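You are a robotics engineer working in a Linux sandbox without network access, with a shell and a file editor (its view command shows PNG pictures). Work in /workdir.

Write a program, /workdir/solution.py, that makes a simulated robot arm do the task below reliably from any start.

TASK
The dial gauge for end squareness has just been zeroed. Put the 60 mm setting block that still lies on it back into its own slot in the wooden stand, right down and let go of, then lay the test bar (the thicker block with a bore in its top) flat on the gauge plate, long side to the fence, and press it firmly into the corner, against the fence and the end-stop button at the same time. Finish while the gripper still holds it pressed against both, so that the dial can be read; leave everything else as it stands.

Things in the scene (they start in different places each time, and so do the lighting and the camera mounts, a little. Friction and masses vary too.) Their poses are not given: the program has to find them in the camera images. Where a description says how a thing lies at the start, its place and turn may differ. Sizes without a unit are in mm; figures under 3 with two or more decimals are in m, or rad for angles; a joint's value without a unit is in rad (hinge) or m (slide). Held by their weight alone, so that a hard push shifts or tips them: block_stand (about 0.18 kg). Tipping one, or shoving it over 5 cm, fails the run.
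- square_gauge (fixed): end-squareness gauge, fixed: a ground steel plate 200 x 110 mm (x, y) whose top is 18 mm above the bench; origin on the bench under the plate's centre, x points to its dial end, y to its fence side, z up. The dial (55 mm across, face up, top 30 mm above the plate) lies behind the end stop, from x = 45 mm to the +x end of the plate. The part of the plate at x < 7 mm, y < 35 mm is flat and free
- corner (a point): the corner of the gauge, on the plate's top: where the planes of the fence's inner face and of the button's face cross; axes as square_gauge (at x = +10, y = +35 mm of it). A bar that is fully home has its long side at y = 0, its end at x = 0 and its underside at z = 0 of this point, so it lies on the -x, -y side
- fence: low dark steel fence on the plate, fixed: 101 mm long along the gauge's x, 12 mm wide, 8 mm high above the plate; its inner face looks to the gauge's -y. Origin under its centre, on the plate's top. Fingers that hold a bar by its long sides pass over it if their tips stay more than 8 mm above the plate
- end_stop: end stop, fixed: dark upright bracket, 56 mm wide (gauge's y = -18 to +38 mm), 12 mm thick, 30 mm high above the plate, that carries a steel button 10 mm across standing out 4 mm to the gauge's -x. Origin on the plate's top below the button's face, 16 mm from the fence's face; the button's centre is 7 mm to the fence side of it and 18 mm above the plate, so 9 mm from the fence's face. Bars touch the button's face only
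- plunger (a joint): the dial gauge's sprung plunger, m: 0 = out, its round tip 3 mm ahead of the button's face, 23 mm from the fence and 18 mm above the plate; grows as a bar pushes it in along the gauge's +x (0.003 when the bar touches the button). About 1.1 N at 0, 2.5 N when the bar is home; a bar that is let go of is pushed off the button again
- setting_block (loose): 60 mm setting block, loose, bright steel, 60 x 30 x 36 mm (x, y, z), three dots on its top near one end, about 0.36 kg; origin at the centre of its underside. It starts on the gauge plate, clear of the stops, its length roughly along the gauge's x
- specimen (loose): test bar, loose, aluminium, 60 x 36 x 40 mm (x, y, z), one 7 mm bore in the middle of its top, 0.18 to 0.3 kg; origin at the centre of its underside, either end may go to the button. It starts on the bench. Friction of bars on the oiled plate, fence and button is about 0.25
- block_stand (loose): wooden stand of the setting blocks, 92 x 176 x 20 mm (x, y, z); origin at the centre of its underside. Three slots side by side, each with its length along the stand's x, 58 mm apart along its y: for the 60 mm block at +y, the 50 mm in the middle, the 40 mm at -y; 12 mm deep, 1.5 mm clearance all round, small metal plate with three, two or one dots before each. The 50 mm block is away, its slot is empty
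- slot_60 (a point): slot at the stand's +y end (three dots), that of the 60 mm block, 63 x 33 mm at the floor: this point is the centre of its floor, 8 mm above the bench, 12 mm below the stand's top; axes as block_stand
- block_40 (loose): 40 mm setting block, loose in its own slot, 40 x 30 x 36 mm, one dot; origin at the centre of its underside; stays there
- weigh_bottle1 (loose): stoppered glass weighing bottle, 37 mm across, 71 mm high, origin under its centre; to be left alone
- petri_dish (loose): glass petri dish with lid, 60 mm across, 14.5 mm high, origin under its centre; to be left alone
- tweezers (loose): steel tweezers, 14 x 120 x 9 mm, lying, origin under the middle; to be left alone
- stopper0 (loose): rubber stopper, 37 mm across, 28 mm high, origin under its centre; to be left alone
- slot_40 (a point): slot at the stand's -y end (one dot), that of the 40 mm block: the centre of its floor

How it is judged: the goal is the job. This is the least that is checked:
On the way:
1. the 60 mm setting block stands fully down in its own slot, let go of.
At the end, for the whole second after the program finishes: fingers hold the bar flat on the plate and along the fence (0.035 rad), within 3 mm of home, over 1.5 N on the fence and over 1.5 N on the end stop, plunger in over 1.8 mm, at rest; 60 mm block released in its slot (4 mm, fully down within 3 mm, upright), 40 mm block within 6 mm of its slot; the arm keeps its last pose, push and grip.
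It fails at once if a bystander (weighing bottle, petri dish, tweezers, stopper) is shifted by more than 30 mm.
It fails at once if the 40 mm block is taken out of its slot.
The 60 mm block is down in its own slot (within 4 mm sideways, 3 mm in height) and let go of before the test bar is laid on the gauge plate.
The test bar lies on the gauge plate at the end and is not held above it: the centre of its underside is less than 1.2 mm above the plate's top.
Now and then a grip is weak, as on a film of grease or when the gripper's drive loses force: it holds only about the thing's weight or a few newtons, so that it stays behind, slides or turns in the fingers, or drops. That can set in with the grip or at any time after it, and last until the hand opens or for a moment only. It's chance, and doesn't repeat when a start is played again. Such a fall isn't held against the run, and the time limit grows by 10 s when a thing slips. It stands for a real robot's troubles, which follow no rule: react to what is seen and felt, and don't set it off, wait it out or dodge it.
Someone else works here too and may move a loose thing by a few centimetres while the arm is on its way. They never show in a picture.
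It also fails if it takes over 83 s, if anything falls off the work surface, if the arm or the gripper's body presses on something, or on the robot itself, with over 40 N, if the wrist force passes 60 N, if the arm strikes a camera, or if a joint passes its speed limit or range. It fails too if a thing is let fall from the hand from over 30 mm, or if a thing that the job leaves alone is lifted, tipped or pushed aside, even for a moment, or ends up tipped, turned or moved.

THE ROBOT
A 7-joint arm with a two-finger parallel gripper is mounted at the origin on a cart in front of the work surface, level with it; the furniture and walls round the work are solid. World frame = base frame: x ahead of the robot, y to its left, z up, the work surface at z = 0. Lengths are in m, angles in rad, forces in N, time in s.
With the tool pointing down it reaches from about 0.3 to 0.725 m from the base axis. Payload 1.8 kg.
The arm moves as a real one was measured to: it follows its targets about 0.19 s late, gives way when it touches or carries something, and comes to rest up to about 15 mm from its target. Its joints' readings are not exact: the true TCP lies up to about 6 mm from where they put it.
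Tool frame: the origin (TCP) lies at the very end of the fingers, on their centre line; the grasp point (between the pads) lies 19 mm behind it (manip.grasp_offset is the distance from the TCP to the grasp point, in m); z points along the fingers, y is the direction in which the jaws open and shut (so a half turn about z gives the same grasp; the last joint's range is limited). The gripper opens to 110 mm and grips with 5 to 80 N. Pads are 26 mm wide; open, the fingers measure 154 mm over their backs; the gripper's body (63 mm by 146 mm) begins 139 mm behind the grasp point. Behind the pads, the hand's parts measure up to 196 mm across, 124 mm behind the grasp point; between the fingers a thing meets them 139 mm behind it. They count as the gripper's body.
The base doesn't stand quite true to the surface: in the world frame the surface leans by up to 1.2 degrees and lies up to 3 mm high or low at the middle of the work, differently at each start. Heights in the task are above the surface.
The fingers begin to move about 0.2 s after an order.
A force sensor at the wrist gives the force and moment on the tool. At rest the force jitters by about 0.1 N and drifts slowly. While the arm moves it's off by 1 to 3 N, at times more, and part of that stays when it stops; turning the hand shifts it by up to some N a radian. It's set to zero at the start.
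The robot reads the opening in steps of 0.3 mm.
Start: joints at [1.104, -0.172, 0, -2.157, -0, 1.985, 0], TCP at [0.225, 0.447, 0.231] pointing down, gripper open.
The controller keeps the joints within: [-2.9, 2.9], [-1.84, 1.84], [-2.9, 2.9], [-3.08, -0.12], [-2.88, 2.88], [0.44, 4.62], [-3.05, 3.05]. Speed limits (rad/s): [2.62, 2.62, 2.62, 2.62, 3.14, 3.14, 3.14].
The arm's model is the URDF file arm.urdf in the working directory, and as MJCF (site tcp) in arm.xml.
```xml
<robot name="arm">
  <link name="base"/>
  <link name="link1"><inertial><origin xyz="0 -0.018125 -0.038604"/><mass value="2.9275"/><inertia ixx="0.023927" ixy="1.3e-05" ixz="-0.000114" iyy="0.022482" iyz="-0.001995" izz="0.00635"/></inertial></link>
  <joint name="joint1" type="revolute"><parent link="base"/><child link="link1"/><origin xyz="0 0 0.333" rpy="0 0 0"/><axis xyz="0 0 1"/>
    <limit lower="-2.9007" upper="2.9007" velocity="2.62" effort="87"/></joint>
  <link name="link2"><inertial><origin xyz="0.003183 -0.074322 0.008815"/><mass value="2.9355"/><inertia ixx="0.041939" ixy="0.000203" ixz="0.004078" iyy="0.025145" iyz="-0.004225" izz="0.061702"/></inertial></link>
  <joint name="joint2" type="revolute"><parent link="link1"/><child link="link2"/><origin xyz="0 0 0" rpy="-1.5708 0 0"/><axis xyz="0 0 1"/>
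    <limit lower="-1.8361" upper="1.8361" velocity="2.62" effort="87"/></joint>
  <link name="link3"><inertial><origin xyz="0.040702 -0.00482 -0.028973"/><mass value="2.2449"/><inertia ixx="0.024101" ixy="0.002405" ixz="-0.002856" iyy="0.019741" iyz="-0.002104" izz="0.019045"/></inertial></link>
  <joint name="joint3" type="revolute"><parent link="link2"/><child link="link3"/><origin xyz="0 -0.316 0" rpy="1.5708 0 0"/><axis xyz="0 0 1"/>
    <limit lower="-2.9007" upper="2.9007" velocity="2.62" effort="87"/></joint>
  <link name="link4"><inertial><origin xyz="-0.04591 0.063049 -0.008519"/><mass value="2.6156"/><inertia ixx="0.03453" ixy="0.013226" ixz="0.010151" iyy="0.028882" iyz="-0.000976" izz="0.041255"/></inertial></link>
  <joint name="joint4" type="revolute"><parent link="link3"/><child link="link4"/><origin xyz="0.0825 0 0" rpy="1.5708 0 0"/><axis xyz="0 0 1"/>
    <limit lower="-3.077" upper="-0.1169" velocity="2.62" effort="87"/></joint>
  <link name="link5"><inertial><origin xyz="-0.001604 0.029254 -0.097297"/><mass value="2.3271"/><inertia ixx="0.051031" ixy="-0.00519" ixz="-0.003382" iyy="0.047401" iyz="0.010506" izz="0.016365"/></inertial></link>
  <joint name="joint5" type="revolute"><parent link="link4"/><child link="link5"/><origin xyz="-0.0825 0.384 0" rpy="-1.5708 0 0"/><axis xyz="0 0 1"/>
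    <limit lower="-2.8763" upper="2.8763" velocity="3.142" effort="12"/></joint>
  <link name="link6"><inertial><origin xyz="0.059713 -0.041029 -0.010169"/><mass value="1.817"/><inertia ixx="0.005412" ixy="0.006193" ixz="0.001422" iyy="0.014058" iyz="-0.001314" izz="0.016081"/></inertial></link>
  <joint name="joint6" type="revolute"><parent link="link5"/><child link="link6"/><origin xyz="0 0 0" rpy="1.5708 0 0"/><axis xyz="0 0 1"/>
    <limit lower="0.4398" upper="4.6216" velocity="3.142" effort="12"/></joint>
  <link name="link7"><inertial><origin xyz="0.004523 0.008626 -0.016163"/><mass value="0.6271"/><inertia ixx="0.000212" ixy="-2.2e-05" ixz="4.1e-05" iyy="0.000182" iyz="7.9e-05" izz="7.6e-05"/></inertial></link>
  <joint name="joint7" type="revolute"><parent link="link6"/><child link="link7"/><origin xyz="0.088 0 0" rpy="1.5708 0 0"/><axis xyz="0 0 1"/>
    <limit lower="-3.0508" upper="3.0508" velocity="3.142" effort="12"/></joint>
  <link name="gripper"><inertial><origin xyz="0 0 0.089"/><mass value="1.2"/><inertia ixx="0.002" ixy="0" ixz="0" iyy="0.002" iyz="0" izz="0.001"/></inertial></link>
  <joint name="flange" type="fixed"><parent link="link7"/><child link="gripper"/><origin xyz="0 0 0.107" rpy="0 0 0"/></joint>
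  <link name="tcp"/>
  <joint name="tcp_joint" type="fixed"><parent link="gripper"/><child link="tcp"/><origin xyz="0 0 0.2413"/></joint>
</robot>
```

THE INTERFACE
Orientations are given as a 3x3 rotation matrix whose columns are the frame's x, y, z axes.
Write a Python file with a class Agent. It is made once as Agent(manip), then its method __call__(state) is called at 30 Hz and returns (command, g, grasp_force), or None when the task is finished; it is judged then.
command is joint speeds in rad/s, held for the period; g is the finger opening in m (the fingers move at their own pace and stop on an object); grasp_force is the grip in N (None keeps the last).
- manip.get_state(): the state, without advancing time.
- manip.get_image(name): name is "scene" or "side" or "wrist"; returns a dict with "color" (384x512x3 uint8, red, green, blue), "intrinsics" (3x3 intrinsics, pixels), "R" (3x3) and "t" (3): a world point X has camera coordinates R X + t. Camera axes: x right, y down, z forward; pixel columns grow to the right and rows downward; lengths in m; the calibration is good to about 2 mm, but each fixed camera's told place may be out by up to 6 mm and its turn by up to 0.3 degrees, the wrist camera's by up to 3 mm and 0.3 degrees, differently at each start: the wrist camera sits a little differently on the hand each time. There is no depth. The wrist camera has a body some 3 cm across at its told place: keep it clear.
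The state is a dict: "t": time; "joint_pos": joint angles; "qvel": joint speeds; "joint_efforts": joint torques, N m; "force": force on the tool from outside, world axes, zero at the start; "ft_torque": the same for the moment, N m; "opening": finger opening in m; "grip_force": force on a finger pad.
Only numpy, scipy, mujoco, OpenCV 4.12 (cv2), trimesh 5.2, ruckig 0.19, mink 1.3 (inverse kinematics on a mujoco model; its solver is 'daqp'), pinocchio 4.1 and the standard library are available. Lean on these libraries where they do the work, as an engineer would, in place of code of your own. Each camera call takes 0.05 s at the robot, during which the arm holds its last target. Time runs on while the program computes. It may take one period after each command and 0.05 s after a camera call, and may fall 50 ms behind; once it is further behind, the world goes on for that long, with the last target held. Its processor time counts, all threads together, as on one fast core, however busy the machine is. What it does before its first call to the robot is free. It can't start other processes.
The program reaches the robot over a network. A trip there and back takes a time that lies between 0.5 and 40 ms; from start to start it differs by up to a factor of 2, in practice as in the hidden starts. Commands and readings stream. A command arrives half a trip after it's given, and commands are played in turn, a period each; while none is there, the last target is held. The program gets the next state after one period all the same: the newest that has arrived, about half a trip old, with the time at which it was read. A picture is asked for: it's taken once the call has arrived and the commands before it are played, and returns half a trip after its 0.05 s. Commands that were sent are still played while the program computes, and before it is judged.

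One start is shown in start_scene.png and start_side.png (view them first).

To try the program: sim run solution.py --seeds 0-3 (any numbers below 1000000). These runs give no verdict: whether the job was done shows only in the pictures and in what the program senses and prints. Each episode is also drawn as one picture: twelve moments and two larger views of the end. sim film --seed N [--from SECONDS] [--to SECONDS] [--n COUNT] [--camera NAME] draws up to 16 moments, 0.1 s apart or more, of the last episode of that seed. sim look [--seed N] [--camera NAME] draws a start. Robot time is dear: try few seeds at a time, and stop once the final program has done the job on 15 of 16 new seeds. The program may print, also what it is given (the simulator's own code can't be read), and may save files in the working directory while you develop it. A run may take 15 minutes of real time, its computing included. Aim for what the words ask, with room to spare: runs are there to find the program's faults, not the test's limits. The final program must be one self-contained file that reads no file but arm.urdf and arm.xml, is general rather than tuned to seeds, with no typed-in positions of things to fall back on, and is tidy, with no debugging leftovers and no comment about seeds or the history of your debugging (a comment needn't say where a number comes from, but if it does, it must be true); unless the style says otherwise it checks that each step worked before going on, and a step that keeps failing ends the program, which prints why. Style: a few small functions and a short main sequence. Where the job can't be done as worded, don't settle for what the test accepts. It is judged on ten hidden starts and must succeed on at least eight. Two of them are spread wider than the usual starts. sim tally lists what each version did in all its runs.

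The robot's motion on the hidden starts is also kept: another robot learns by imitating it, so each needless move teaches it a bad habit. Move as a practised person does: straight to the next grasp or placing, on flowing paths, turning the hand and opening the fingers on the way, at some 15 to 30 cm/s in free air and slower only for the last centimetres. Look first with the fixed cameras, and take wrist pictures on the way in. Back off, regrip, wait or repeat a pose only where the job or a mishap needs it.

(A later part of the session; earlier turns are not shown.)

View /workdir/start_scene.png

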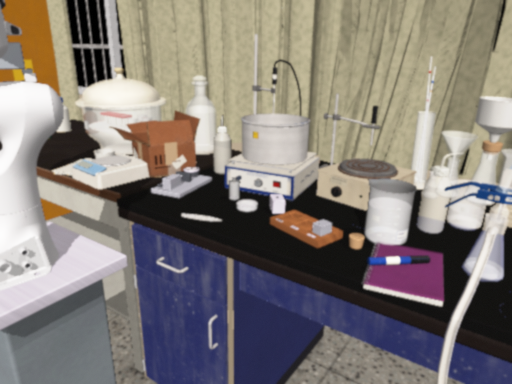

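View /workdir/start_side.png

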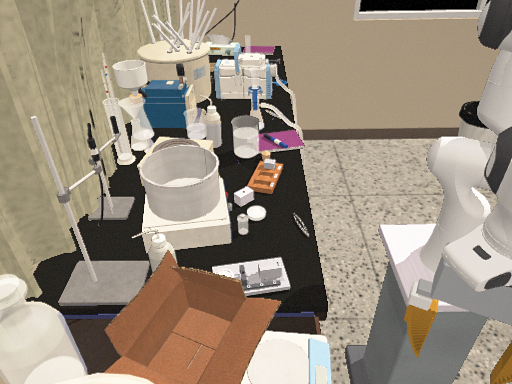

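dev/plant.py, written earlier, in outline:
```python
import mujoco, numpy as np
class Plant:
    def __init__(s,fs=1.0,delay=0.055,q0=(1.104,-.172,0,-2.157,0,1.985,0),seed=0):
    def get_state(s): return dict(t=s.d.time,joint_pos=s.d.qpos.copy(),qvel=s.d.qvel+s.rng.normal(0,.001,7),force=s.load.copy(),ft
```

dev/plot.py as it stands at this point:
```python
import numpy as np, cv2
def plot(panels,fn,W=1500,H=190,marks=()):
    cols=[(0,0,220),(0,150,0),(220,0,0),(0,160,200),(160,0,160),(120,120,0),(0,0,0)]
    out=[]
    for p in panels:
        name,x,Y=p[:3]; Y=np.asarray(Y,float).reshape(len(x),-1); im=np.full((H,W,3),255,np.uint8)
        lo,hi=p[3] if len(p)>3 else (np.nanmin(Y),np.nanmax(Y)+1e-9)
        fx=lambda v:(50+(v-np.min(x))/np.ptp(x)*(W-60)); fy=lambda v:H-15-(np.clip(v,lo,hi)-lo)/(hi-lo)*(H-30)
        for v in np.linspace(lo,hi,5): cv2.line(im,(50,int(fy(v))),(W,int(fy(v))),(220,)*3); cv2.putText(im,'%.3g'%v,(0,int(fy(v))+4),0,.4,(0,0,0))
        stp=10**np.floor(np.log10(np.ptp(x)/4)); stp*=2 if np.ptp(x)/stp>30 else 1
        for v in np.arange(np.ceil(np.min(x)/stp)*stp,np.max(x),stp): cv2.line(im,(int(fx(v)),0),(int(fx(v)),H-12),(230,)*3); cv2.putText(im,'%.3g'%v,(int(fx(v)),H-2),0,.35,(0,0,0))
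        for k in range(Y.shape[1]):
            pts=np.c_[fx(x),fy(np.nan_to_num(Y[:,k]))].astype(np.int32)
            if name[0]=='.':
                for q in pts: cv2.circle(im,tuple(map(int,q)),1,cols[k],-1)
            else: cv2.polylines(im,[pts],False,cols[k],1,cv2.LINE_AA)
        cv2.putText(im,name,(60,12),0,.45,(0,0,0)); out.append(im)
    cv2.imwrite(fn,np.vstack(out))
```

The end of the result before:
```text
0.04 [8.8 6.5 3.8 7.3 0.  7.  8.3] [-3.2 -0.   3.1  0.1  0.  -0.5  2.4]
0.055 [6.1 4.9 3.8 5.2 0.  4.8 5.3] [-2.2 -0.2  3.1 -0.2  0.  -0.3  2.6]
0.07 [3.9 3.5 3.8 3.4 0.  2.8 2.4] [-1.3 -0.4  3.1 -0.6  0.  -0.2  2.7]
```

```bash
cd /workdir; cat > dev/ctl.py <<'E'
import numpy as np, pinocchio as pin, sys
from plant import Plant
from plot import plot
DT=1/30
DOWN=np.diag([1.,-1,-1]); SIX=[0,1,3,4,5,6]
KQ=np.diag([40,30,50,25,35,25,10.]); KX=np.array([400]*3+[15]*3); DQ=np.diag([4,6,5,5,3,2,1.]); DX=np.array([37]*3+[2]*3)
FR=np.array([.57,1.12,0,.92,.6,.62,.4]); BIAS=np.array([-.28,-.5,0,.47,0,.03,0])
class Arm:
    def __init__(s,st,P):
        s.P=P; s.model=pin.buildModelFromUrdf('arm.urdf'); s.data=s.model.createData(); s.tcp=s.model.getFrameId('tcp'); s.fl=s.model.getFrameId('gripper')
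        s.q=st['joint_pos'].copy(); s.target=s.q.copy(); T=s.fk(s.q); s.base=np.r_[T.translation,pin.rpy.matrixToRpy(T.rotation@DOWN)]; s.moves=[]; s.I=np.zeros(7); s.fr=np.zeros(7)
    def fk(s,q):
        pin.framesForwardKinematics(s.model,s.data,q); return s.data.oMf[s.tcp].copy()
    def J(s,q,f): return pin.computeFrameJacobian(s.model,s.data,q,f,pin.LOCAL_WORLD_ALIGNED)
    def ref(s,t):
        c=s.base.copy()
        for t0,T,d in s.moves:
            u=min(max((t-t0)/T,0),1); c+=d*u**3*(10-15*u+6*u*u)
        return c
    def step(s,q,c):
        T=s.fk(q); e=np.r_[c[:3]-T.translation,pin.log3(pin.rpy.rpyToMatrix(c[3:])@DOWN@T.rotation.T)]
        return np.insert(np.linalg.solve(s.J(q,s.tcp)[:,SIX],e),2,0)
    def ik(s,t):
        q=s.q; c=s.ref(t)
        for i in range(2): q=q+s.step(q,c)
        return q
    def cmd(s,st):
        P=s.P; t=st['t']; a,b,c=[s.ik(t+k*DT) for k in (0,1,2)]; s.q=b
        v=(c-a)/2/DT; acc=(a-2*b+c)/DT**2
        e=s.step(st['joint_pos'],s.ref(t-P['lag']))
        J=s.J(b,s.fl); K=KQ+J.T*KX@J; D=DQ+J.T*DX@J
        s.I+=K@np.clip(e,-P['cl'],P['cl'])*P['ki']*DT
        s.fr+=P['a']*(np.tanh((v+P['ke']*e)/P['v0'])-s.fr)
        u=D@v+pin.crba(s.model,s.data,b)@acc+BIAS+P['f']*FR*s.fr+s.I
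        tg=b+np.linalg.solve(K,u)+P['kp']*e; out=(tg-s.target)/DT; s.target=tg; return out
def run(P,fs,delay,show=False):
    p=Plant(fs,delay); st=p.get_state(); A=Arm(st,P); goal=A.base.copy()
    def mv(t,T,g):
        nonlocal goal
        g=np.array(g,float); A.moves.append((t,T,g-goal)); goal=g
    mv(0,2.4,[.45,.05,.08,0,0,-.25]); mv(2.0,.6,[.452,.049,.08,0,0,-.24]); mv(2.3,.8,[.452,.049,.04,0,0,-.24])
    mv(3.8,.8,[.452,.049,.11,0,0,-.24]); mv(4.2,1.8,[.42,-.26,.11,0,.01,.15]); mv(5.4,1.,[.42,-.26,.05,0,.01,.15]); mv(6.3,.4,[.421,-.261,.05,0,.012,.15]); mv(6.7,1.,[.421,-.261,.025,0,.012,.15]); mv(8.5,.5,[.423,-.259,.025,0,.012,.15])
    L=[]; pics=list(np.r_[1.3:2.6:.4,5.3:6.7:.4])
    while st['t']<10:
        v=A.cmd(st)
        if pics and st['t']>pics[0]: pics.pop(0); p.advance(v*0,.05)
        p.load[2]=-P.get('res',1.0)*(st['t']>3.9)
        p.advance(v,DT); st=p.get_state(); T=A.fk(st['joint_pos']); c=np.r_[T.translation,pin.rpy.matrixToRpy(T.rotation@DOWN)]
        L.append(np.r_[st['t'],(c-A.ref(st['t']-P['lag']))*1e3,v,st['qvel']])
    L=np.array(L); t=L[:,0]
    if show: return [('pos fs%.1f d%.3f'%(fs,delay),t,L[:,1:4],(-4,4)),('rot',t,L[:,4:7],(-10,10))]+([('cmd',t,L[:,7:14]),('qvel',t,L[:,14:])] if show>1 else [])
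    m=((t>2.7)&(t<3.8))|(t>6.8); return np.sqrt((L[m,1:4]**2).sum(1).mean()),np.abs(np.diff(L[m,7:14],axis=0)).mean()
if __name__=='__main__':
    P=dict(lag=.08,ki=3,cl=.004,ke=6,v0=.01,f=.8,kp=.2,a=.6)
    def ev(P): return np.mean([run(P,fs,d) for fs,d in ((.8,.1),(1.2,.07),(1,.085))],0).round(3)
    print(ev(P))
    for k,vs in dict(ki=(1,2,5),cl=(.001,.002,.01),ke=(0,2,12),v0=(.004,.03),f=(.6,1),kp=(0,.6),a=(.3,1)).items():
        print(k,[(v,ev({**P,k:v})) for v in vs])
    plot(run(P,.8,.1,1)+run(P,1.2,.07,2),'pics/t.png')
E
time python3 dev/ctl.py
```

View /workdir/pics/t.png

```text
[1.442 0.008]
ki [(1, array([1.251, 0.006])), (2, array([1.388, 0.007])), (5, array([1.704, 0.01 ]))]
cl [(0.001, array([1.299, 0.006])), (0.002, array([1.41 , 0.007])), (0.01, array([1.458, 0.009]))]
ke [(0, array([1.874, 0.005])), (2, array([1.561, 0.007])), (12, array([1.377, 0.01 ]))]
v0 [(0.004, array([1.379, 0.011])), (0.03, array([1.744, 0.005]))]
f [(0.6, array([1.866, 0.006])), (1, array([1.12 , 0.012]))]
kp [(0, array([1.655, 0.008])), (0.6, array([1.326, 0.009]))]
a [(0.3, array([1.768, 0.006])), (1, array([1.362, 0.01 ]))]

real	0m16.807s
user	0m16.985s
sys	0m0.059s
```

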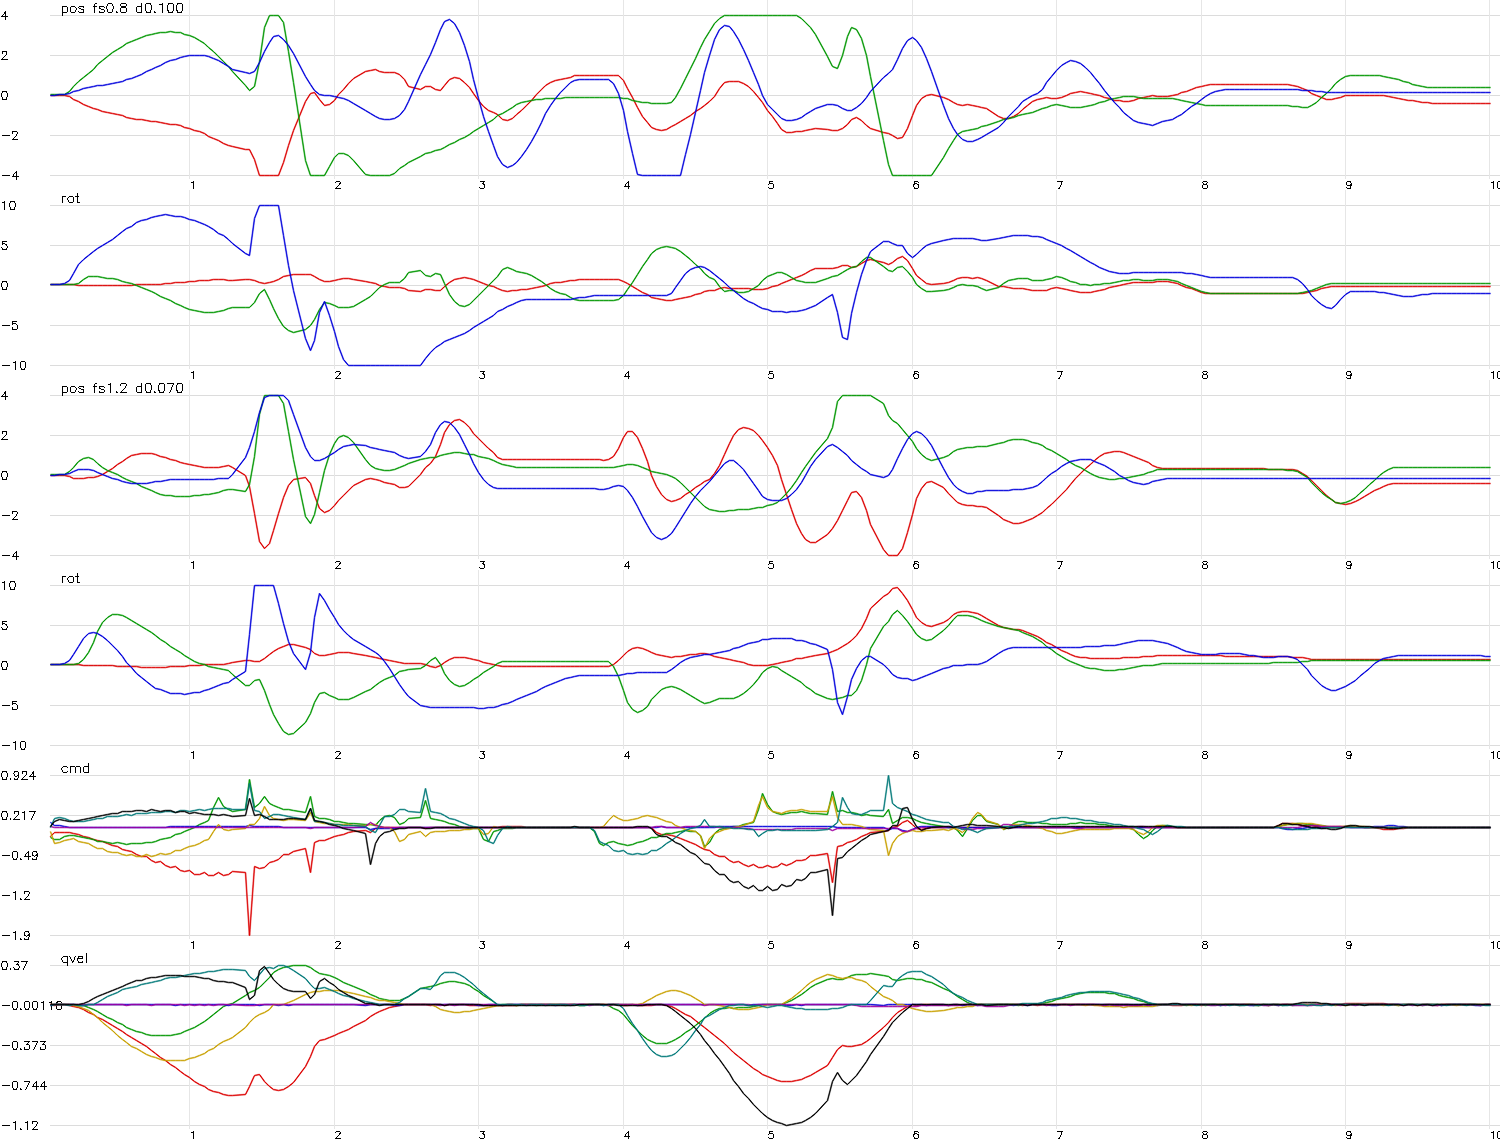

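```bash
cd /workdir; python3 - <<'E'
s=open('dev/ctl.py').read()
s=s.replace("s.I+=K@np.clip(e,-P['cl'],P['cl'])*P['ki']*DT","s.I+=K@np.clip(e,-P['cl'],P['cl'])*P['ki']*DT/(1+(v@v)/P['vg']**2)")
s=s.replace("""        v=A.cmd(st)
        if pics and st['t']>pics[0]: pics.pop(0); p.advance(v*0,.05)
""","""        if pics and st['t']>pics[0]: pics.pop(0); p.advance(np.zeros(7),.05); st=p.get_state()
        v=A.cmd(st)
""")
s=s.replace("m=((t>2.7)&(t<3.8))|(t>6.8); return np.sqrt((L[m,1:4]**2).sum(1).mean()),","m=((t>2.7)&(t<3.8))|(t>6.8); return np.sqrt(((L[m,1:7]*[1,1,.3,.03,.03,.04])**2).sum(1).mean()),")
s=s[:s.index("if __name__")]+'''
def ev(P): return np.mean([run(P,fs,d) for fs,d in ((.75,.11),(1.25,.07),(1,.085))],0).round(4)
if __name__=='__main__':
    from multiprocessing import Pool
    P=dict(lag=.08,ki=3,cl=.004,ke=10,v0=.01,f=.9,kp=.5,a=.7,vg=.1); rng=np.random.default_rng(0)
    cost=lambda r:r[0]+20*r[1]; best=ev(P); print(best)
    with Pool(4) as pool:
      for it in range(14):
        C=[{k:min(v*np.exp(rng.normal()*{'lag':.08,'f':.08}.get(k,.3)),1 if k=='a' else 99) for k,v in P.items()} for _ in range(16)]
        R=pool.map(ev,C); i=np.argmin([cost(r) for r in R])
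        if cost(R[i])<cost(best): P,best=C[i],R[i]; print(best,{k:round(float(v),4) for k,v in P.items()})
    plot(run(P,.75,.11,1)+run(P,1.25,.07,2),'pics/t.png')
'''
open('dev/ctl.py','w').write(s)
E
time OMP_NUM_THREADS=1 python3 dev/ctl.py
```

View /workdir/pics/t.png

```text
[0.967 0.022]
[0.7856 0.0071] {'lag': 0.0723, 'ki': 2.4884, 'cl': 0.004, 'ke': 4.9782, 'v0': 0.0094, 'f': 0.8146, 'kp': 0.4014, 'a': 0.5945, 'vg': 0.0909}
[0.6906 0.0102] {'lag': 0.0787, 'ki': 1.8873, 'cl': 0.0052, 'ke': 6.4295, 'v0': 0.0077, 'f': 0.8253, 'kp': 0.3128, 'a': 1.0, 'vg': 0.0736}
[0.7428 0.0071] {'lag': 0.085, 'ki': 1.8239, 'cl': 0.0058, 'ke': 5.7436, 'v0': 0.0078, 'f': 0.8063, 'kp': 0.3417, 'a': 0.6358, 'vg': 0.0893}
[0.7188 0.0081] {'lag': 0.0803, 'ki': 1.6446, 'cl': 0.0088, 'ke': 5.7474, 'v0': 0.0062, 'f': 0.8155, 'kp': 0.3647, 'a': 0.519, 'vg': 0.1259}
[0.7275 0.0076] {'lag': 0.09, 'ki': 1.5601, 'cl': 0.0079, 'ke': 5.6413, 'v0': 0.0052, 'f': 0.7717, 'kp': 0.3009, 'a': 0.6418, 'vg': 0.171}
[0.7125 0.0078] {'lag': 0.0883, 'ki': 1.6647, 'cl': 0.0096, 'ke': 6.4026, 'v0': 0.0056, 'f': 0.7597, 'kp': 0.3692, 'a': 0.6765, 'vg': 0.1469}
[0.7067 0.0076] {'lag': 0.0858, 'ki': 1.5201, 'cl': 0.0069, 'ke': 5.4408, 'v0': 0.0057, 'f': 0.7787, 'kp': 0.3622, 'a': 0.6403, 'vg': 0.1725}
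[0.6854 0.0081] {'lag': 0.0927, 'ki': 1.521, 'cl': 0.0066, 'ke': 4.9475, 'v0': 0.0047, 'f': 0.8012, 'kp': 0.3454, 'a': 0.571, 'vg': 0.187}

real	0m51.537s
user	3m17.660s
sys	0m0.202s
```

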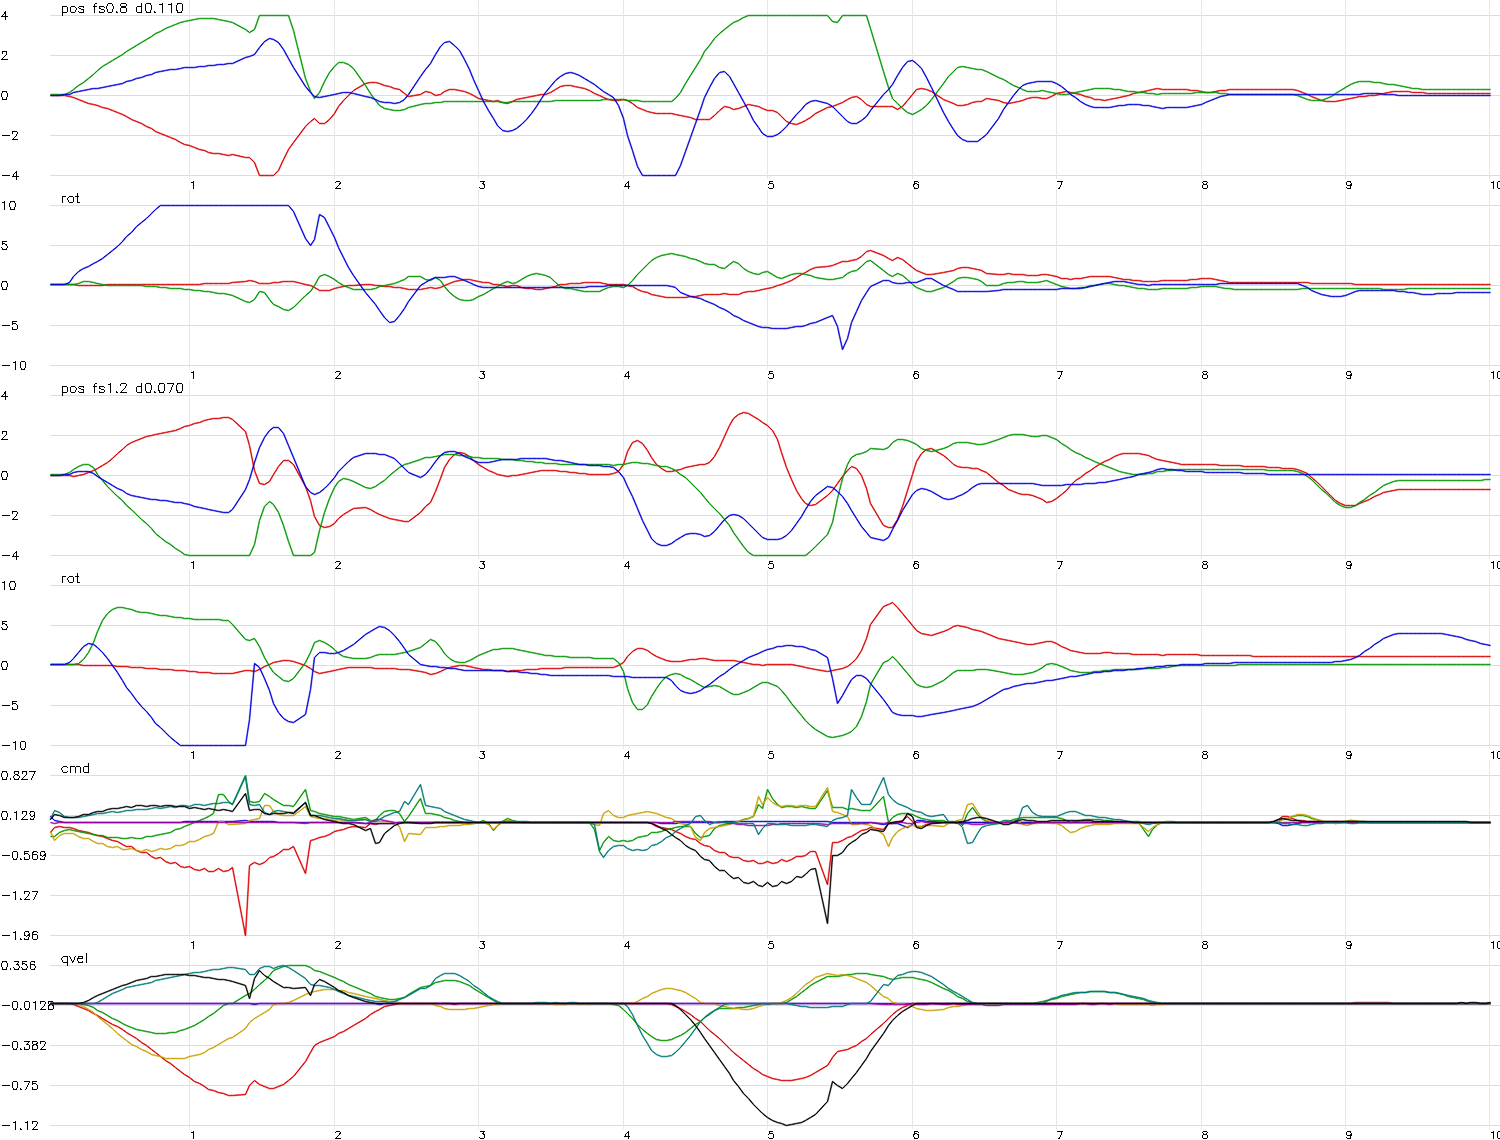

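```bash
cd /workdir; cat > dev/part_vision.py <<'E'
"""Put the 60 mm setting block back into its slot, then press the test bar into the gauge's corner.

The fixed cameras give rough places; wrist pictures taken on the way in refine them by fitting
box models to edges and dots. Moves are sums of overlapping minimum-jerk strokes. Steps that take
time are generators, which yield once per control period. The main sequence is Job.run.
"""
from dataclasses import dataclass
from functools import cached_property
from itertools import product

import cv2
import numpy as np
import pinocchio as pin

cv2.setNumThreads(1)

DT = 1 / 30
MM = 1e-3
UP = np.array([0.0, 0.0, 1.0])


class Mishap(Exception):
    """A step did not work out, and can be tried again."""


class Failure(Exception):
    """The job cannot go on."""


# ---------------------------------------------------------------- geometry

def pose(x=0.0, y=0.0, z=0.0, roll=0.0, pitch=0.0, yaw=0.0):
    return pin.SE3(pin.rpy.rpyToMatrix(np.array([roll, pitch, yaw], float)), np.array([x, y, z], float))


def coords(frame):
    """x, y, z, roll, pitch, yaw of a pose."""
    return np.r_[frame.translation, pin.rpy.matrixToRpy(frame.rotation)]


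def place(frame, points):
    return points @ frame.rotation.T + frame.translation


def grid(*ticks):
    return np.stack(np.meshgrid(*ticks, indexing="ij"), -1).reshape(-1, len(ticks))


def span(reach, step):
    return np.arange(-round(reach / step), round(reach / step) + 1) * step


class Shape:
    """Boxes (x, y and z limits; the first is the body) and dark dots, all given in mm."""

    def __init__(self, boxes, dots=(), dot_size=3, spacing=5):
        self.boxes = np.array(boxes, float).transpose(0, 2, 1) * MM
        self.dots = np.array(dots, float).reshape(-1, 3) * MM
        self.dot_size = dot_size * MM
        self.size = self.boxes[0, 1] - self.boxes[0, 0]
        self.corners = grid(*self.boxes[0].T)
        points, tangents, across = [], [], []
        for (low, high), axis in product(self.boxes, range(3)):
            count = int((high - low)[axis] / (spacing * MM))
            ticks = [np.unique(limits) for limits in zip(low, high)]
            ticks[axis] = np.linspace(low[axis], high[axis], 2 * count + 1)[1::2]
            for point in grid(*ticks):
                points.append(point)
                tangents.append(np.eye(3)[axis])
                across.append(np.delete(np.diag(low + high - 2 * point), axis, 0))
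        self.points, self.tangents, self.across = map(np.array, (points, tangents, across))

    def exposed(self, points, eye):
        """Which of the points the shape itself does not hide from the eye."""
        solid = self.boxes + np.array([[0.05], [-0.05]]) * MM
        solid = solid[(solid[:, 1] > solid[:, 0]).all(1)]
        cuts = (solid[:, :, None] - points) / (eye - points)
        enter, leave = cuts.min(1).max(2), cuts.max(1).min(2)
        return ~(leave > np.maximum(enter, 0)).any(0)


GAUGE = Shape([[(-100, 100), (-55, 55), (0, 18)],           # plate
               [(-75, 26), (35, 47), (18, 26)],             # fence
               [(14, 26), (-18, 38), (18, 48)]],            # end stop
              dots=[(72.5, 12, 49)], spacing=6)             # hub of the dial
STAND = Shape([[(-46, 46), (-88, 88), (0, 20)],
               [(-20, 20), (-73, -43), (20, 44)]]           # 40 mm block
              + [[(-44, -34.5), (y - 12, y + 12), (20.4, 20.4)] for y in (-58, 0, 58)],
              dots=[(-39.3, y, 20.5) for y in (-58, -3, 3, 52, 58, 64)])
BLOCK = Shape([[(-30, 30), (-15, 15), (0, 36)]], dots=[(-23, y, 36) for y in (-6, 0, 6)], spacing=4)
BAR = Shape([[(-30, 30), (-18, 18), (0, 40)]], dots=[(0, 0, 40)], dot_size=7, spacing=4)


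# ---------------------------------------------------------------- vision

def sample(image, uv):
    """Interpolated image values at the pixels uv, zero outside."""
    if not uv.size:
        return np.zeros(uv.shape[:-1] + image.shape[2:], image.dtype)
    values = cv2.remap(image, uv.astype(np.float32).reshape(len(uv), -1, 2), None, cv2.INTER_LINEAR)
    return values.reshape(uv.shape[:-1] + image.shape[2:])


class View:
    """One calibrated picture, with a mask of the pixels that are not covered by something known."""

    def __init__(self, shot):
        self.colour = shot["color"]
        self.focal = shot["intrinsics"][0, 0]
        self.matrix = shot["intrinsics"] @ shot["R"]
        self.eye = -shot["R"].T @ shot["t"]
        grey = cv2.cvtColor(self.colour, cv2.COLOR_RGB2GRAY).astype(np.float32)
        self.grey = cv2.GaussianBlur(grey, (0, 0), 0.6)
        self.clear = np.pad(np.ones(np.subtract(grey.shape, 8), np.uint8), 4)
        self.spot_maps = {}

    def project(self, points):
        rays = (points - self.eye) @ self.matrix.T
        return rays[..., :2] / rays[..., 2:]

    def cover(self, corners, margin):
        hull = cv2.convexHull(self.project(corners).astype(np.int32))
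        cv2.fillConvexPoly(self.clear, hull, 0)
        cv2.polylines(self.clear, [hull], True, 0, 2 * margin)

    @cached_property
    def lines(self):
        """Edge strength, saturating at 1, times cosine and sine of twice the edge normal's angle."""
        gx, gy = (cv2.Sobel(self.grey, cv2.CV_32F, *order, scale=1 / 8) for order in ((1, 0), (0, 1)))
        energy = gx * gx + gy * gy + 36
        return cv2.GaussianBlur(cv2.merge([(gx * gx - gy * gy) / energy, 2 * gx * gy / energy]), (0, 0), 1)

    def spots(self, shape, frame):
        """Contrast of round dark spots of the size that the shape's dots have in this picture."""
        pixels = self.focal * shape.dot_size / np.linalg.norm(frame.translation - self.eye)
        sigma = max(round(pixels / 3), 1)
        if sigma not in self.spot_maps:
            smooth = cv2.GaussianBlur(self.grey, (0, 0), sigma)
            xx, xy, yy = (cv2.Sobel(smooth, cv2.CV_32F, 2 - k, k, scale=1 / 4) for k in range(3))
            self.spot_maps[sigma] = np.maximum((xx + yy) / 2 - cv2.magnitude((xx - yy) / 2, xy), 0) * (sigma**2 + 1)
        return self.spot_maps[sigma]

    def edges(self, shape, frame):
        """Indices of the shape's edge points that face the camera, their pixels and image normals."""
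        index = np.flatnonzero(shape.exposed(shape.points, frame.actInv(self.eye)))
        uv = self.project(place(frame, shape.points[index]))
        along = self.project(place(frame, shape.points[index] + MM * shape.tangents[index])) - uv
        return index, uv, along[:, ::-1] * [1, -1] / (np.linalg.norm(along, axis=1)[:, None] + 1e-9)

    def lookup(self, image, points, shifts):
        """Image values at each of the points under each of the shifts."""
        base = ((points - self.eye) @ self.matrix.T).astype(np.float32).T[:, :, None]
        moved = (shifts @ self.matrix.T).astype(np.float32).T[:, None]
        depth = base[2] + moved[2]
        return cv2.remap(image, (base[0] + moved[0]) / depth, (base[1] + moved[1]) / depth, cv2.INTER_NEAREST)


def match(shape, view, turns, shifts):
    """How well the shape's edges and dots agree with the picture, for each turn and each shift."""
    lines = view.lines * view.clear[..., None]
    spots = cv2.dilate(view.spots(shape, turns[0]), np.ones((5, 5)))
    spots = spots**2 / (spots**2 + 16) * view.clear
    scores = []
    for frame in turns:
        index, _, normals = view.edges(shape, frame)
        stride = max(len(index) // 45, 1)
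        nx, ny = normals[::stride].T.astype(np.float32)
        found = view.lookup(lines, place(frame, shape.points[index[::stride]]), shifts)
        edges = ((nx * nx - ny * ny) @ found[..., 0] + (2 * nx * ny) @ found[..., 1]) / len(nx)
        dots = view.lookup(spots, place(frame, shape.dots), shifts).sum(0)
        scores.append(edges + 0.1 * dots / np.sqrt(len(shape.dots)))
    return np.array(scores)


def best_poses(scores, turns, shifts, count):
    """The poses of the highest scores, some way apart from each other."""
    poses, top = [], scores.max(0)
    for _ in range(count):
        best = top.argmax()
        poses.append(pose(*shifts[best]) * turns[scores[:, best].argmax()])
        top[np.linalg.norm(shifts - shifts[best], axis=1) < 6 * MM] = -np.inf
    return poses


def nearest_peaks(profiles, offsets, window):
    """Sub-pixel offset and weight (0 to 1) of each profile's most credible peak."""
    left, mid, right = profiles[:, :-2], profiles[:, 1:-1], profiles[:, 2:]
    at = offsets[1:-1] + np.clip(0.5 * (left - right) / np.minimum(left - 2 * mid + right, -1e-6), -1, 1)
    weight = ((mid > left) & (mid >= right)) * mid**2 / (mid**2 + 9) * np.exp(-0.5 * (at / window) ** 2)
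    best = np.arange(len(at)), weight.argmax(1)
    return at[best], weight[best]


def features(shape, view, frame):
    """Points to fit, their image normals and their say: the edge points, then each dot twice."""
    index, uv, normals = view.edges(shape, frame)
    points, across = shape.points[index], shape.across[index]
    # The two edges of a face that is seen at a grazing angle blur into one, and count less.
    facing = ((frame.actInv(view.eye) - points)[:, None] * across[:, ::-1]).sum(2) < 0
    width = abs(((view.project(place(frame, points[:, None] + across)) - uv[:, None]) * normals[:, None]).sum(2))
    say = np.where((facing & (width < 3.5)).any(1), 0.15, 1.0)
    dots = np.repeat(shape.dots, 2, 0)
    return (np.r_[points, dots], np.r_[normals, np.tile(np.eye(2), (len(shape.dots), 1))],
            np.r_[say, np.full(len(dots), 4.0)])


def fit(shape, view, guess, slack):
    """Refine a pose, which may give by about `slack` along and about its axes; return it and its support."""
    frame, spots, stiffness = guess, view.spots(shape, guess), 1 / np.square(slack)
    for window in (4, 3, 2, 1.5, 1, 1):
        points, normals, say = features(shape, view, frame)
        world = place(frame, points)
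        uv = view.project(world)
        offsets = span(2 * window + 2, 1.0)
        rays = uv[:, None] + offsets[:, None] * normals[:, None]
        profiles = abs(np.gradient(sample(view.grey, rays), axis=1))
        profiles[-2 * len(shape.dots):] = sample(spots, rays[-2 * len(shape.dots):])
        residual, weight = nearest_peaks(profiles, offsets, window)
        shown = say * sample(view.clear, uv)
        weight = weight * shown
        depth = (world - view.eye) @ view.matrix[2]
        pull = (normals @ view.matrix[:2] - (normals * uv).sum(1)[:, None] * view.matrix[2]) / depth[:, None]
        jacobian = np.c_[pull @ frame.rotation, np.cross(points, pull @ frame.rotation)]
        step = np.linalg.solve(jacobian.T * weight @ jacobian + np.diag(stiffness),
                               jacobian.T @ (weight * residual) + stiffness * pin.log6(frame.actInv(guess)).vector)
        frame = frame * pin.exp6(step)
    return frame, weight.sum() / max(shown.sum(), 0.5 * say.sum())


def find(shape, view, turns, shifts, slack, hunch=()):
    """Search all turns and shifts, refine the best ones and any hunch; return the pose and its support."""
    guesses = [*hunch, *best_poses(match(shape, view, turns, shifts), turns, shifts, 3)]
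    return max((fit(shape, view, guess, slack) for guess in guesses), key=lambda result: result[1])
E
cat > dev/draw.py <<'E'
import numpy as np, cv2
def overlay(S,v,items,scale=2,crop=None):
    im=v.colour[...,::-1].copy(); im[v.clear==0]=im[v.clear==0]*.6+np.array([60,0,0])
    im=cv2.resize(im,None,fx=scale,fy=scale,interpolation=cv2.INTER_CUBIC)
    for k,(sh,T) in enumerate(items):
        i,uv,n=v.edges(sh,T)
        for p in np.r_[uv,v.project(S.place(T,sh.dots))]: cv2.circle(im,tuple(int(x) for x in np.clip((p+.5)*scale*4-2,-1e5,1e5)),4,[(0,255,0),(0,0,255),(255,120,0),(255,0,255)][k%4],-1,cv2.LINE_AA,2)
    return im if crop is None else im[int(crop[1]*scale):int(crop[3]*scale),int(crop[0]*scale):int(crop[2]*scale)]
def tile(ims,n):
    ims=list(ims); ims+=[ims[0]*0]*(-len(ims)%n); return np.vstack([np.hstack(ims[i:i+n]) for i in range(0,len(ims),n)])
E
cat > dev/t.py <<'E'
import pickle,time,glob
import part_vision as S
from part_vision import *
from draw import *
np.set_printoptions(precision=3,suppress=True,linewidth=200)
def silhouette(shape,view,turns,shifts,fill):
    sc=[]
    inner=shape.corners.mean(0)+grid(*[[-.3,0,.3]]*2,[-.2,.3])*shape.size
    for f in turns: sc.append(view.lookup(fill,place(f,inner),shifts).mean(0))
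    return np.array(sc)
ims=[]
for fn in sorted(glob.glob('data/start*.pkl')):
    d=pickle.load(open(fn,'rb')); t0=time.process_time(); views=[View(d[n]) for n in ('side','scene')]
    centre=np.array([.51,-.15,0]); shifts0=grid(span(.15,.006),span(.42,.006),[0.])+centre
    out=[]; items=[]
    for sh,yaws in ((STAND,span(1.2,.08)),(GAUGE,span(1.2,.08)),(BAR,span(1.5,.2))):
        fills=[]
        for v in views:
            h=cv2.cvtColor(v.colour,cv2.COLOR_RGB2HSV); wood=(h[...,1]>110)&(h[...,0]<20)&(h[...,2]>70); metal=(h[...,1]<70)&(h[...,2]>85)
            fills.append(((wood if sh is STAND else metal)*v.clear).astype(np.float32))
        k=np.all([v.lookup(cv2.dilate(f,np.ones((5,5))),UP[None]*sh.size[2]/2,shifts0)[0]>0 for v,f in zip(views,fills)],0)
        shifts=shifts0[k]-centre; turns=[pose(*centre,yaw=y) for y in yaws]
        sc=sum(w*match(sh,v,turns,shifts)+.3*silhouette(sh,v,turns,shifts,f) for v,f,w in zip(views,fills,(1,.6)))
        T=best_poses(sc,turns,shifts,1)[0]; far=np.linalg.norm(shifts+centre-T.translation,axis=1)>.04
        T2,q=fit(sh,views[0],T,[.01,.01,.001,.002,.002,.1])
        out.append('%s %.2f/%.2f q%.2f n%d'%(coords(T2)[[0,1,5]],sc.max(),sc[:,far].max(),q,len(shifts))); items.append((sh,T2))
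        for v in views: v.cover(place(T,sh.corners),1)
    print(fn[-7:-4],*out,round(time.process_time()-t0,2))
    ims.append(overlay(S,View(d['side']),items,2.5,(190,140,340,320)))
cv2.imwrite('pics/t.png',tile(ims[:12],4))
E
OMP_NUM_THREADS=1 python3 dev/t.py
```

View /workdir/pics/t.png

```text
000 [ 0.436  0.031 -0.053] 1.45/0.96 q0.71 n966 [ 0.505 -0.443  0.303] 1.37/0.95 q0.73 n1776 [ 0.442 -0.19   0.852] 1.70/1.10 q0.91 n1074 0.19
001 [ 0.427 -0.307  0.136] 1.37/1.16 q0.67 n693 [ 0.492  0.027 -0.28 ] 1.46/1.02 q0.72 n1974 [ 0.539 -0.258 -0.06 ] 1.50/1.11 q0.98 n1145 0.19
002 [ 0.452 -0.339 -0.205] 1.25/1.24 q0.40 n777 [ 0.513  0.064 -0.229] 1.48/1.05 q0.61 n1789 [ 0.476 -0.186  0.852] 1.49/1.11 q0.92 n997 0.18
003 [ 0.47  -0.    -0.205] 1.46/0.99 q0.72 n786 [ 0.562 -0.45   0.072] 1.40/1.04 q0.74 n1794 [ 0.567 -0.278 -1.453] 1.63/1.14 q0.98 n1009 0.18
004 [ 0.517 -0.384 -0.188] 1.54/1.13 q0.71 n825 [ 0.548  0.02  -0.229] 1.51/0.99 q0.77 n1938 [ 0.429 -0.164 -0.79 ] 1.56/1.04 q0.90 n1275 0.19
005 [ 0.515  0.04  -0.267] 1.40/1.05 q0.66 n1062 [ 0.543 -0.383 -0.076] 1.40/1.00 q0.67 n1903 [ 0.459 -0.245  1.212] 1.57/0.96 q0.89 n1082 0.2
006 [ 0.548 -0.322 -0.102] 1.47/0.94 q0.72 n796 [ 0.511 -0.009 -0.068] 1.45/0.99 q0.77 n1632 [ 0.424 -0.163 -1.459] 1.50/1.11 q0.91 n1013 0.18
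007 [ 0.501 -0.01   0.193] 1.42/0.97 q0.71 n806 [ 0.51  -0.398 -0.109] 1.39/0.97 q0.67 n1967 [ 0.454 -0.16   0.264] 1.42/1.14 q0.96 n1094 0.19
008 [ 0.506 -0.444 -0.076] 1.41/1.05 q0.74 n858 [0.51  0.046 0.175] 1.44/1.00 q0.72 n1800 [ 0.408 -0.165  1.442] 1.60/1.11 q0.98 n1240 0.18
009 [ 0.503 -0.052  0.25 ] 1.56/1.03 q0.67 n817 [ 0.5   -0.351  0.227] 1.44/0.96 q0.62 n1865 [ 0.525 -0.208  0.998] 1.44/1.03 q0.90 n1018 0.18
010 [ 0.466 -0.475 -0.212] 1.25/1.06 q0.63 n906 [ 0.544  0.063 -0.263] 1.24/0.92 q0.61 n1864 [ 0.581 -0.255  1.666] 1.56/1.02 q0.96 n1120 0.18
011 [ 0.481 -0.4    0.202] 1.34/1.02 q0.67 n732 [ 0.52   0.045 -0.198] 1.37/0.97 q0.73 n2040 [ 0.551 -0.241  0.867] 1.50/1.04 q0.90 n1481 0.2
```

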